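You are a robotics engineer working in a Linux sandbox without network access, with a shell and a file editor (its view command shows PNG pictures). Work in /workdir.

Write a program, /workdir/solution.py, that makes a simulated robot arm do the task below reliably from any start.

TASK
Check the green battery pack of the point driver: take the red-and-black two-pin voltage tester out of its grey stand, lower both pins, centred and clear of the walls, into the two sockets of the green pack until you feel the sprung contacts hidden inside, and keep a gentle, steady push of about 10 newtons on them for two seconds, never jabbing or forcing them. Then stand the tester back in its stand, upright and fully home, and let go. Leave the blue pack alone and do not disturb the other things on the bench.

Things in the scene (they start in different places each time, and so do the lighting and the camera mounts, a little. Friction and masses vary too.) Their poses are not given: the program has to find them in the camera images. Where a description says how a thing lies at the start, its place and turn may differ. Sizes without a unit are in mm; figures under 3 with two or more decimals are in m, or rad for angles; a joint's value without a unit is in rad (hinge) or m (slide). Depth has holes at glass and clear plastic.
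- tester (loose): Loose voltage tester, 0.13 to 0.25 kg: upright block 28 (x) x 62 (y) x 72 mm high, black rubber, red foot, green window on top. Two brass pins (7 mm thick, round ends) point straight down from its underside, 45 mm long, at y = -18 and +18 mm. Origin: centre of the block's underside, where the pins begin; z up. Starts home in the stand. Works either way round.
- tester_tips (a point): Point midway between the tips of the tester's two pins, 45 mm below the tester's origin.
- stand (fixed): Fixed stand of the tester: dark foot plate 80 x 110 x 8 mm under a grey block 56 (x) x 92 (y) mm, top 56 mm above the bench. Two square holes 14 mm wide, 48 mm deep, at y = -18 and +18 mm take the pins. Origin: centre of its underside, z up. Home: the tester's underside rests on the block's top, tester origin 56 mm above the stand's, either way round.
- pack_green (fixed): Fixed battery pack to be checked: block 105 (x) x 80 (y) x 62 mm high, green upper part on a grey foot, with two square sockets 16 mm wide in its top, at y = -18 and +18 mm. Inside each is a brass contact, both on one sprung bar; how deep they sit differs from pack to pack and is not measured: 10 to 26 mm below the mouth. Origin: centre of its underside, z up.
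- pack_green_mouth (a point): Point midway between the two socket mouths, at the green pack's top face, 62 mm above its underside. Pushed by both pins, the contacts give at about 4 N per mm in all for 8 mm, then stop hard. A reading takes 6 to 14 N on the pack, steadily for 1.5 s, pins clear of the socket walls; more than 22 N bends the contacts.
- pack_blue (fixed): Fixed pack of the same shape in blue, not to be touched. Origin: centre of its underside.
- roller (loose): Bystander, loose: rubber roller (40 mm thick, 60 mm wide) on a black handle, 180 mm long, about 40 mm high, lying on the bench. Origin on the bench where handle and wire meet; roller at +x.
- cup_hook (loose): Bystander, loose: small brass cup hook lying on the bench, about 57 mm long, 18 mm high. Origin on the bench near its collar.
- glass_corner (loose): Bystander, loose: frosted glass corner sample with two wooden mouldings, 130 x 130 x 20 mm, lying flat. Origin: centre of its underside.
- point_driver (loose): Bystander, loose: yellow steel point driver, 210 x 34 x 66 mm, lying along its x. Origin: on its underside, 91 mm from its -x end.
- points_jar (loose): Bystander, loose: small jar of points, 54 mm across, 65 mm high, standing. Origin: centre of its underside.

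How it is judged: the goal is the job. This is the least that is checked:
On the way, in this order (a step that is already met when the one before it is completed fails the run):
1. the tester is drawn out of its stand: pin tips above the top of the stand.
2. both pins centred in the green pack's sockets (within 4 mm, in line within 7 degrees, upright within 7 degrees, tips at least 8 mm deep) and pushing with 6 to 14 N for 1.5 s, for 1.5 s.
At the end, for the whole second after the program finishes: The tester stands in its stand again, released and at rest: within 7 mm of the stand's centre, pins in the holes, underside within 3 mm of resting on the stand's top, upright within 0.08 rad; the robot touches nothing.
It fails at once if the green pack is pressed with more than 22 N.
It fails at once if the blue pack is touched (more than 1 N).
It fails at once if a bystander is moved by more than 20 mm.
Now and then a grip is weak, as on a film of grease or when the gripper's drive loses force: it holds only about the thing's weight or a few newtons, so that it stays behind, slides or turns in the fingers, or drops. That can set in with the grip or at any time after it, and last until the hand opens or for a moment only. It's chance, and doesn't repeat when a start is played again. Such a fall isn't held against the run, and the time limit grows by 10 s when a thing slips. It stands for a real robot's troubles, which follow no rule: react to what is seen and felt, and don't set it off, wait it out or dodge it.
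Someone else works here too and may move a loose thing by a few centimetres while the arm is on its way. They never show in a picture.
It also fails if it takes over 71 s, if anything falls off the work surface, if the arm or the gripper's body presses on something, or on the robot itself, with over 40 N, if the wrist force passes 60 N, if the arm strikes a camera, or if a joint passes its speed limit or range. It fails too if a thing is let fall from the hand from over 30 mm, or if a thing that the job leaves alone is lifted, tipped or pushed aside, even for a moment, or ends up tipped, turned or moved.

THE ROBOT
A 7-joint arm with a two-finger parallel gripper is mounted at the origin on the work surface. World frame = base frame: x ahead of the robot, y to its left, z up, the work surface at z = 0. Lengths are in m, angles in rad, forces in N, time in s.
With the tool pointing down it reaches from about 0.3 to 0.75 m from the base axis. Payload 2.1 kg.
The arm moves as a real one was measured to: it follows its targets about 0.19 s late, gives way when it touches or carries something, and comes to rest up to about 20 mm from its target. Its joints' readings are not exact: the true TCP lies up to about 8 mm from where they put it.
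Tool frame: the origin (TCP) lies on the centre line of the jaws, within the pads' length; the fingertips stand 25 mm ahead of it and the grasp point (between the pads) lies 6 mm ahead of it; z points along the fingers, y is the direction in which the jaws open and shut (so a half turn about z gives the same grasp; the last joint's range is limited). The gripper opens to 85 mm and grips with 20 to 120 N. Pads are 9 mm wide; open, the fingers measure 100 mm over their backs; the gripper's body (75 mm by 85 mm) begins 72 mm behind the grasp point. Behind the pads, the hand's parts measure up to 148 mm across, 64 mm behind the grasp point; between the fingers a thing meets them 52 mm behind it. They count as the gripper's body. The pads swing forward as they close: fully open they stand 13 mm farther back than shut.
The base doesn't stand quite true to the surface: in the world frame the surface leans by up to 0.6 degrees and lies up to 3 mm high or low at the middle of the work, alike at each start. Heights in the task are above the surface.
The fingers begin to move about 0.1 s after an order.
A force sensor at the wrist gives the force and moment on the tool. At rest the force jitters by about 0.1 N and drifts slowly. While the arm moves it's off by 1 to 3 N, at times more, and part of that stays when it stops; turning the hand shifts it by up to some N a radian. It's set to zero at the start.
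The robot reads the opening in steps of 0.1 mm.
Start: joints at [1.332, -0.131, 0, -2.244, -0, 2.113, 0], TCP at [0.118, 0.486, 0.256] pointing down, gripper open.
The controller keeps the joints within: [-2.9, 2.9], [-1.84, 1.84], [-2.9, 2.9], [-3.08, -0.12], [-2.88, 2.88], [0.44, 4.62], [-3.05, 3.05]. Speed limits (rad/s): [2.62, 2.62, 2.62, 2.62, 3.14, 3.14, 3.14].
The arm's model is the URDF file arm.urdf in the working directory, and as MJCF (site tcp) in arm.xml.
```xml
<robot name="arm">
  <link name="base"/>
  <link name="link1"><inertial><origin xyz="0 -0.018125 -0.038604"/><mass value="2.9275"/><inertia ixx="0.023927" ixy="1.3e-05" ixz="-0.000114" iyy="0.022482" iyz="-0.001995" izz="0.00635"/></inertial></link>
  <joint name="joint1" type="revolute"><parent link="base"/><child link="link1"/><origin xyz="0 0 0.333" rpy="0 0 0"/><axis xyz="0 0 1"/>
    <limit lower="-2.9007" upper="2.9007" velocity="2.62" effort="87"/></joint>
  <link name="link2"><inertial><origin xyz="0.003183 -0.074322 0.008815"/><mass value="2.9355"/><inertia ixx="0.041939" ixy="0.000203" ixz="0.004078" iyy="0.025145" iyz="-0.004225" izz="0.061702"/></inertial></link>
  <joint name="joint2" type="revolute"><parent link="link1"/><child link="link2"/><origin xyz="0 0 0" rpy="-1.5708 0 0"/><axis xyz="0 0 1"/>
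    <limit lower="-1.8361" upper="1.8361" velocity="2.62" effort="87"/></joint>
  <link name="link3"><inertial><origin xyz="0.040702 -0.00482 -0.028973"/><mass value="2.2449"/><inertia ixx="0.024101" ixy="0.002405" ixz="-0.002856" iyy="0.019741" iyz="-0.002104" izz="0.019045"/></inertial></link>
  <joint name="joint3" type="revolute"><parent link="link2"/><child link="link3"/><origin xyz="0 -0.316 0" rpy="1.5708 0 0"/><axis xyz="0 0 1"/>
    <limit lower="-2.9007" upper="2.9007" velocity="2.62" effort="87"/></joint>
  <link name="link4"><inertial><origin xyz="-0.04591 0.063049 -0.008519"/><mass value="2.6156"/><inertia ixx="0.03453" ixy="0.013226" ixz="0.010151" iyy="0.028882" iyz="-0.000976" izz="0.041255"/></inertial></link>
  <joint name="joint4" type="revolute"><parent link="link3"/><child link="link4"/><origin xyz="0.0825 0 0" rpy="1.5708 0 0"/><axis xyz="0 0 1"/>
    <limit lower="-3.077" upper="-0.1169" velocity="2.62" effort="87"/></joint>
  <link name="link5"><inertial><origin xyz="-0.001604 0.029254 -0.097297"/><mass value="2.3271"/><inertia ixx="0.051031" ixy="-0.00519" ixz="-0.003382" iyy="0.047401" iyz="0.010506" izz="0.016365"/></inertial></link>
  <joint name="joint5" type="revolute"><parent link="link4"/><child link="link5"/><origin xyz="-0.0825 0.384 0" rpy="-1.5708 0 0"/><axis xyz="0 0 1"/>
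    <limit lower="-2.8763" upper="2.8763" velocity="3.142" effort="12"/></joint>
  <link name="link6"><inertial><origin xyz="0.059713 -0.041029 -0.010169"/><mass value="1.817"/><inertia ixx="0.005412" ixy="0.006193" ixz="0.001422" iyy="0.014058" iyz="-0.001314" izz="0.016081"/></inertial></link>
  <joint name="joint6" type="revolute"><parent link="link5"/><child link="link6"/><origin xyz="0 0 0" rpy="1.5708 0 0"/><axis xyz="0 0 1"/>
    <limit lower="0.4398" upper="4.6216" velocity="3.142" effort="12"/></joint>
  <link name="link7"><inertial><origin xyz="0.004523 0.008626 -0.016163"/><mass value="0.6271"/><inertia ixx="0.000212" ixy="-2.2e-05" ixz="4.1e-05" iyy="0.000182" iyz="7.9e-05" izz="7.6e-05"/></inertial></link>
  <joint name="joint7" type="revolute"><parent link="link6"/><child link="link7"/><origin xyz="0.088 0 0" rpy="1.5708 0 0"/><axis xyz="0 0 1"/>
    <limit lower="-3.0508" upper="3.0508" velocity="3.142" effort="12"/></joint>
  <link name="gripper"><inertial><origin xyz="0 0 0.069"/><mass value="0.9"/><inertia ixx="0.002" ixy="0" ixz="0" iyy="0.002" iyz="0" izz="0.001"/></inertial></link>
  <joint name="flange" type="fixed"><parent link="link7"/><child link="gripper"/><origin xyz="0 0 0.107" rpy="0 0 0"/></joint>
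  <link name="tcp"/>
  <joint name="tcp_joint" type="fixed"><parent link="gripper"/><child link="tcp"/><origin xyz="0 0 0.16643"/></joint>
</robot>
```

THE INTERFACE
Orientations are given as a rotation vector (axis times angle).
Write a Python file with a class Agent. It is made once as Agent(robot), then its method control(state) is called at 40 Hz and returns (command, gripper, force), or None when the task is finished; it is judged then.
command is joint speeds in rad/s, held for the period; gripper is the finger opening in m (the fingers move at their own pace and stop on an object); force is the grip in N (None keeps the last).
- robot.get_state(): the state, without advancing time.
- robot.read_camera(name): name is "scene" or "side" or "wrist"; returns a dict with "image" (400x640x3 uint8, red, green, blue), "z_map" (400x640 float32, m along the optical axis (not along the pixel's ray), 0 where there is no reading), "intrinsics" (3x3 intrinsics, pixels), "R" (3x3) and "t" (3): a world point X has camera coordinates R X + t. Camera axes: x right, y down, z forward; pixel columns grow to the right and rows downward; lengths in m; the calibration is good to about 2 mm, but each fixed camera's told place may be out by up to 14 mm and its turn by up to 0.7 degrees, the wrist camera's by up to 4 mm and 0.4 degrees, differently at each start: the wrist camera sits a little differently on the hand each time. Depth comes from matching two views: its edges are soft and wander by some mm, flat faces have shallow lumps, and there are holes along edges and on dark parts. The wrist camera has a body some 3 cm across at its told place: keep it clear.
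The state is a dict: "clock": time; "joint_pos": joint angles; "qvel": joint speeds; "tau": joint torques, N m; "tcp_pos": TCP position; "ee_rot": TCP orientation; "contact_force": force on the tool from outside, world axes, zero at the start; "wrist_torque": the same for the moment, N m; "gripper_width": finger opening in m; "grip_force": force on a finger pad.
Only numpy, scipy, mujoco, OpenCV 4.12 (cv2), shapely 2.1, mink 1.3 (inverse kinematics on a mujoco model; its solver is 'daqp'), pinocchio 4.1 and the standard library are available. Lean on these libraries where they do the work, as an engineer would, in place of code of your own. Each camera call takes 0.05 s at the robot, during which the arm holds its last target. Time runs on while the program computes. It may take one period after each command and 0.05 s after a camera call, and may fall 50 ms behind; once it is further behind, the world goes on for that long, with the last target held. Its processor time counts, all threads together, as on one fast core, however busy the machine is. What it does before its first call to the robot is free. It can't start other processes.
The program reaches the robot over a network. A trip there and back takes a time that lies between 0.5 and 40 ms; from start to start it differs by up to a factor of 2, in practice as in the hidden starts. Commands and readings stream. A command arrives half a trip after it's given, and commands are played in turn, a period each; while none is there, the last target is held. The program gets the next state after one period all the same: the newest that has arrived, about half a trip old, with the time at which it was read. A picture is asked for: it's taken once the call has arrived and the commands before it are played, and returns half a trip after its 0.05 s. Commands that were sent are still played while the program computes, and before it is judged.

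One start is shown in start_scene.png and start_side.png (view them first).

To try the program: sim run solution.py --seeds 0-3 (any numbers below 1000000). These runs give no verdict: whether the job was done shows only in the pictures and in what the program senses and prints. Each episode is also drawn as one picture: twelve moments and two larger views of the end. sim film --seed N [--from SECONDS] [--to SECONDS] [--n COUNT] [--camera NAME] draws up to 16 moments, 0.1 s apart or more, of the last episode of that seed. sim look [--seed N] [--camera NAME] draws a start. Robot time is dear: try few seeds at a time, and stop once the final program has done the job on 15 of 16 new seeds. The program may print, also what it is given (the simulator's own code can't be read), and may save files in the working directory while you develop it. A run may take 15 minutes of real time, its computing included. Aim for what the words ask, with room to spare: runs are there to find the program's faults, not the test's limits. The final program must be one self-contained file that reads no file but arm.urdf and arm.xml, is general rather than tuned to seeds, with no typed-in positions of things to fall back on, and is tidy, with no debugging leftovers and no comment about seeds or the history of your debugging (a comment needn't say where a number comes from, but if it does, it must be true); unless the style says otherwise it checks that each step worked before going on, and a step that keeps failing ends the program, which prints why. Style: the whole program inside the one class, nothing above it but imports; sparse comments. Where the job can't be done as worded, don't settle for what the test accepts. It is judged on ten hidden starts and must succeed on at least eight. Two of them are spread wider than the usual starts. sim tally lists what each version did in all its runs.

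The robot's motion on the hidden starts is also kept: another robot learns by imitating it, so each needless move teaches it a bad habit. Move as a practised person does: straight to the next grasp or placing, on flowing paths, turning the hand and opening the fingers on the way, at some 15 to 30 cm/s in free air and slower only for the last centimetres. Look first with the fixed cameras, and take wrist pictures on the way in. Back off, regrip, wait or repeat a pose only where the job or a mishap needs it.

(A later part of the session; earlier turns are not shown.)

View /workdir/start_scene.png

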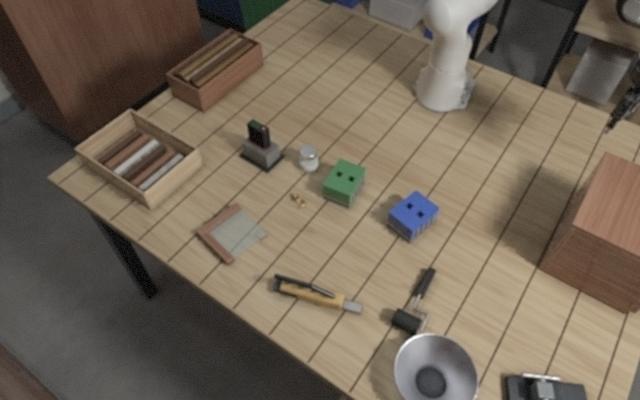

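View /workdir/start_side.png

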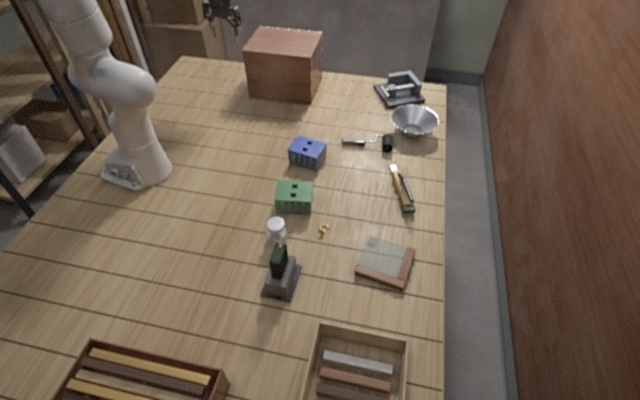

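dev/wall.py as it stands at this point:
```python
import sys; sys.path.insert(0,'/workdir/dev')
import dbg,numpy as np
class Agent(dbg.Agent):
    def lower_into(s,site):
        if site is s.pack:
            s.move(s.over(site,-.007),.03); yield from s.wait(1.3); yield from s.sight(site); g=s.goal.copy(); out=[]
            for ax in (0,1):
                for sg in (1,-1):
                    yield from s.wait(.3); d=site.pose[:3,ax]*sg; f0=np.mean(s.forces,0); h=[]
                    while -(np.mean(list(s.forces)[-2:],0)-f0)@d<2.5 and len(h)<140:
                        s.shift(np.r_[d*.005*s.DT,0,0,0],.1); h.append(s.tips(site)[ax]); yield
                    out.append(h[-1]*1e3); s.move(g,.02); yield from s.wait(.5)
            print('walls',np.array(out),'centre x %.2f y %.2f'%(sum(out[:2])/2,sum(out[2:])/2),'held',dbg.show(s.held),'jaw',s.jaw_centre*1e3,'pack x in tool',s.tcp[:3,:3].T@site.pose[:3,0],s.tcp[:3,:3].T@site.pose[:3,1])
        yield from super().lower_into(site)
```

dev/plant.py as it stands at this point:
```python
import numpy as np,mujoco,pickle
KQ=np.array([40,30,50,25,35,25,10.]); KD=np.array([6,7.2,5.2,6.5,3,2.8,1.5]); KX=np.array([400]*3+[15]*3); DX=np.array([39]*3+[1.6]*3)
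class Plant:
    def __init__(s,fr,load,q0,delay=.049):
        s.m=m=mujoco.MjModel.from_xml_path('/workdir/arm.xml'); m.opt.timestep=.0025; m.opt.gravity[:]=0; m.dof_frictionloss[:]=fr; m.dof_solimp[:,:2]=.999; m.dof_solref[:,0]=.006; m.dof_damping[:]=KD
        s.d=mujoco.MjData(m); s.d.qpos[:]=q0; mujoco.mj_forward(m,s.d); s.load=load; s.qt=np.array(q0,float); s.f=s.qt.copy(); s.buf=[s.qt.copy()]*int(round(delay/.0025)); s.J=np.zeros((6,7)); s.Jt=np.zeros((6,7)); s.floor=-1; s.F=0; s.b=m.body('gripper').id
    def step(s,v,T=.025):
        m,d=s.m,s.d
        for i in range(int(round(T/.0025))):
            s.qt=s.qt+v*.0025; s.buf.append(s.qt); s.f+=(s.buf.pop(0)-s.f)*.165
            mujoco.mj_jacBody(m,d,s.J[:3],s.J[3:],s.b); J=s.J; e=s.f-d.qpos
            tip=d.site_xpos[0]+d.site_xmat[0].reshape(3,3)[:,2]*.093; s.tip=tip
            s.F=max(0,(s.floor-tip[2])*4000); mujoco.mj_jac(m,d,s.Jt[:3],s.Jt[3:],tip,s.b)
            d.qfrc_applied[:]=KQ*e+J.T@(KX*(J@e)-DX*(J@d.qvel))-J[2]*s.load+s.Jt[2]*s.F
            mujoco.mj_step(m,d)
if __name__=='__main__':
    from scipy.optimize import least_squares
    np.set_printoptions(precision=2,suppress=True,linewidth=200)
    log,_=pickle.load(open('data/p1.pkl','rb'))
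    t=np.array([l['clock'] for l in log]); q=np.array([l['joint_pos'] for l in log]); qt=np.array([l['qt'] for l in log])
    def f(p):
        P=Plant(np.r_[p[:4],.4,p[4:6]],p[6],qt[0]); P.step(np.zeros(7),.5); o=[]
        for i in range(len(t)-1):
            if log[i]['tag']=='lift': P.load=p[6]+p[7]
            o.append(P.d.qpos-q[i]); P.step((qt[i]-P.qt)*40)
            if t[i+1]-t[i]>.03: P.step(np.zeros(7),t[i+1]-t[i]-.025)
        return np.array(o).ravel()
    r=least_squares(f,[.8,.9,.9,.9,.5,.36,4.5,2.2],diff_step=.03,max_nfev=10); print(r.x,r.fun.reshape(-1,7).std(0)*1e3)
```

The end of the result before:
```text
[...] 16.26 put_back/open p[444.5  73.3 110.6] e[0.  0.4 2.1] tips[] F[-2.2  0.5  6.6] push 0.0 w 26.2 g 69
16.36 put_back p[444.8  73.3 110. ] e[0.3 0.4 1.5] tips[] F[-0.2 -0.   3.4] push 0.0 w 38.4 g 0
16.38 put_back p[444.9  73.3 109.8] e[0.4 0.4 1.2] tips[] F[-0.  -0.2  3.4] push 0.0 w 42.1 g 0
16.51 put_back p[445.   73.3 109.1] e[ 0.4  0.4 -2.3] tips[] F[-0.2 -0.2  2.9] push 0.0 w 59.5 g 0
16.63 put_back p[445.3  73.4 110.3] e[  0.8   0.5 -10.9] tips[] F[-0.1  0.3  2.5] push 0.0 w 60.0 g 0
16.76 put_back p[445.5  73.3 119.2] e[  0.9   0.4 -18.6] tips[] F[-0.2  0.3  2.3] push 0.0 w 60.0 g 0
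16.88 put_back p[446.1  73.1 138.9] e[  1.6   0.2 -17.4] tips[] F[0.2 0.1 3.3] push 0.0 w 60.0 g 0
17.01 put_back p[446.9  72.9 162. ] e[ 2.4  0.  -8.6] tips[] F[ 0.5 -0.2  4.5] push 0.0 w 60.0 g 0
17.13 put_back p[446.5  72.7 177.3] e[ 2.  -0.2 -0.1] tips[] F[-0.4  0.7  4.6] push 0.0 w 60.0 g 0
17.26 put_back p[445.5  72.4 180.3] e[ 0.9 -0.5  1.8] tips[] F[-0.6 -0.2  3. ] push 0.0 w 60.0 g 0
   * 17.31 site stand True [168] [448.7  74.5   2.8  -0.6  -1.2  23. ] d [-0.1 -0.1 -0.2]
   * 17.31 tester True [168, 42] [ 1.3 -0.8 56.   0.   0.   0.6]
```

```bash
cd /workdir; export OMP_NUM_THREADS=1 OPENBLAS_NUM_THREADS=1; cat > dev/id2.py <<'E'
import sys,pickle,numpy as np; sys.path.insert(0,'dev'); import plant
from scipy.optimize import least_squares
from multiprocessing import Pool
np.set_printoptions(precision=3,suppress=True,linewidth=200)
L,_,_=pickle.load(open('data/run_215645_4255.pkl','rb')); L=[l for l in L if l['clock']<8]
log,_=pickle.load(open('data/p1.pkl','rb')); log=[dict(l,cmd=(l['qt']-log[max(i-1,0)]['qt'])*40) for i,l in enumerate(log) if l['clock']<10]
KD0=plant.KD.copy(); DX0=plant.DX.copy()
def sim(p,L):
    plant.KD[:]=p[9:16]; plant.DX[:3]=p[16]; plant.DX[3:]=p[17]
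    P=plant.Plant(p[:7],p[7],[1.332,-0.131,0,-2.244,0,2.113,0],delay=.05); P.m.dof_armature[:]+=p[18:25]; P.alpha=p[25]; P.step(np.zeros(7),.5); o=[]; held=False
    for i in range(len(L)-1):
        if L[i]['tag']=='take' and L[i]['clock']>3.8 and not held: P.load+=p[8]; held=True
        o.append(P.d.qpos-L[i]['joint_pos']); dt=L[i+1]['clock']-L[i]['clock']
        first='tare' in L[i]
        if dt>.03 and first: P.step(np.zeros(7),dt-.025)
        P.step(L[i]['cmd'])
        if dt>.03 and not first: P.step(np.zeros(7),dt-.025)
    return np.array(o)
p0=np.r_[.69,.95,.67,.76,.35,.6,.39,4,2,KD0,39,1.6,[.1,.1,.1,.1,.03,.03,.02],.165]
def f(p): return np.r_[sim(p,L).ravel(),sim(p,log).ravel(),(p-p0)/p0*.004]
pool=Pool(4)
def jac(p):
    r=pool.map(f,[p]+[p+np.eye(len(p))[i]*p0[i]*.04 for i in range(len(p))]); return np.array([(x-r[0])/(p0[i]*.04) for i,x in enumerate(r[1:])]).T
print(sim(p0,L).std(0)*1e3)
r=least_squares(f,p0,jac,x_scale=p0,max_nfev=12,bounds=(0,np.inf)); p=r.x
print(p[:7],p[7:9],p[9:16],p[16:18],p[18:25],p[25],sim(p,L).std(0)*1e3,sim(p,log).std(0)*1e3,sep='\n')
E
sed -i 's/\*\.165$/*s.alpha/; s/s.floor=-1;/s.floor=-1; s.alpha=.165;/' dev/plant.py; python dev/id2.py; sim run dev/wall.py --seeds 2-4
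```

```text
[1.263 3.253 0.278 3.236 2.722 2.07  4.898]
[0.743 0.9   0.764 0.762 0.757 0.767 0.392]
[4.215 2.   ]
[5.52  7.285 3.904 6.174 1.446 2.491 1.385]
[38.039  1.86 ]
[0.    0.04  0.088 0.    0.031 0.015 0.027]
0.09739626104902817
[0.706 2.435 0.433 2.201 0.34  2.299 0.992]
[0.892 0.772 0.414 0.767 0.022 0.492 1.23 ]
seed 2: ran (32.31 s, 0.15 s of it while the program computed)
  peaks (forces smoothed over 0.04 s; joint_speed as a share of its limit): {'wrist_N': 7.41, 'joint_speed': 0.39}
  printed:
    walls [ 4.8 -4.9  5.1 -4.9] centre x -0.01 y 0.06 held [   0.9   -1.1   53.1 -179.3   -0.1   90. ] jaw -0.6082354095185323 pack x in tool [0. 1. 0.] [ 1. -0. -0.]
    Pack checked; the tester is back in its stand.
    /workdir/data/run_215748_5250.pkl
seed 3: ran (33.03 s, 0.11 s of it while the program computed)
  peaks (forces smoothed over 0.04 s; joint_speed as a share of its limit): {'wrist_N': 7.54, 'joint_speed': 0.36}
  printed:
    walls [ 3.8 -5.2  5.4 -4.9] centre x -0.70 y 0.28 held [  -1.    -1.3   50.5 -179.8    0.1   87.6] jaw -0.5816254771409888 pack x in tool [0. 1. 0.] [ 1. -0. -0.]
    Pack checked; the tester is back in its stand.
    /workdir/data/run_215747_5251.pkl
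seed 4: ran (31.05 s)
  peaks (forces smoothed over 0.04 s; joint_speed as a share of its limit): {'wrist_N': 7.9, 'joint_speed': 0.35}
  printed:
    walls [ 4.3 -5.4  5.7 -4.4] centre x -0.53 y 0.60 held [   0.7   -0.7   51.1 -179.7   -0.2   89.4] jaw -0.2360652064932675 pack x in tool [0. 1. 0.] [ 1. -0. -0.]
    Pack checked; the tester is back in its stand.
    /workdir/data/run_215747_5252.pkl
seed 2 drawn, picture: /workdir/pics/film_10_2.png
seed 3 drawn, picture: /workdir/pics/film_10_3.png
seed 4 drawn, picture: /workdir/pics/film_10_4.png
3 run
```

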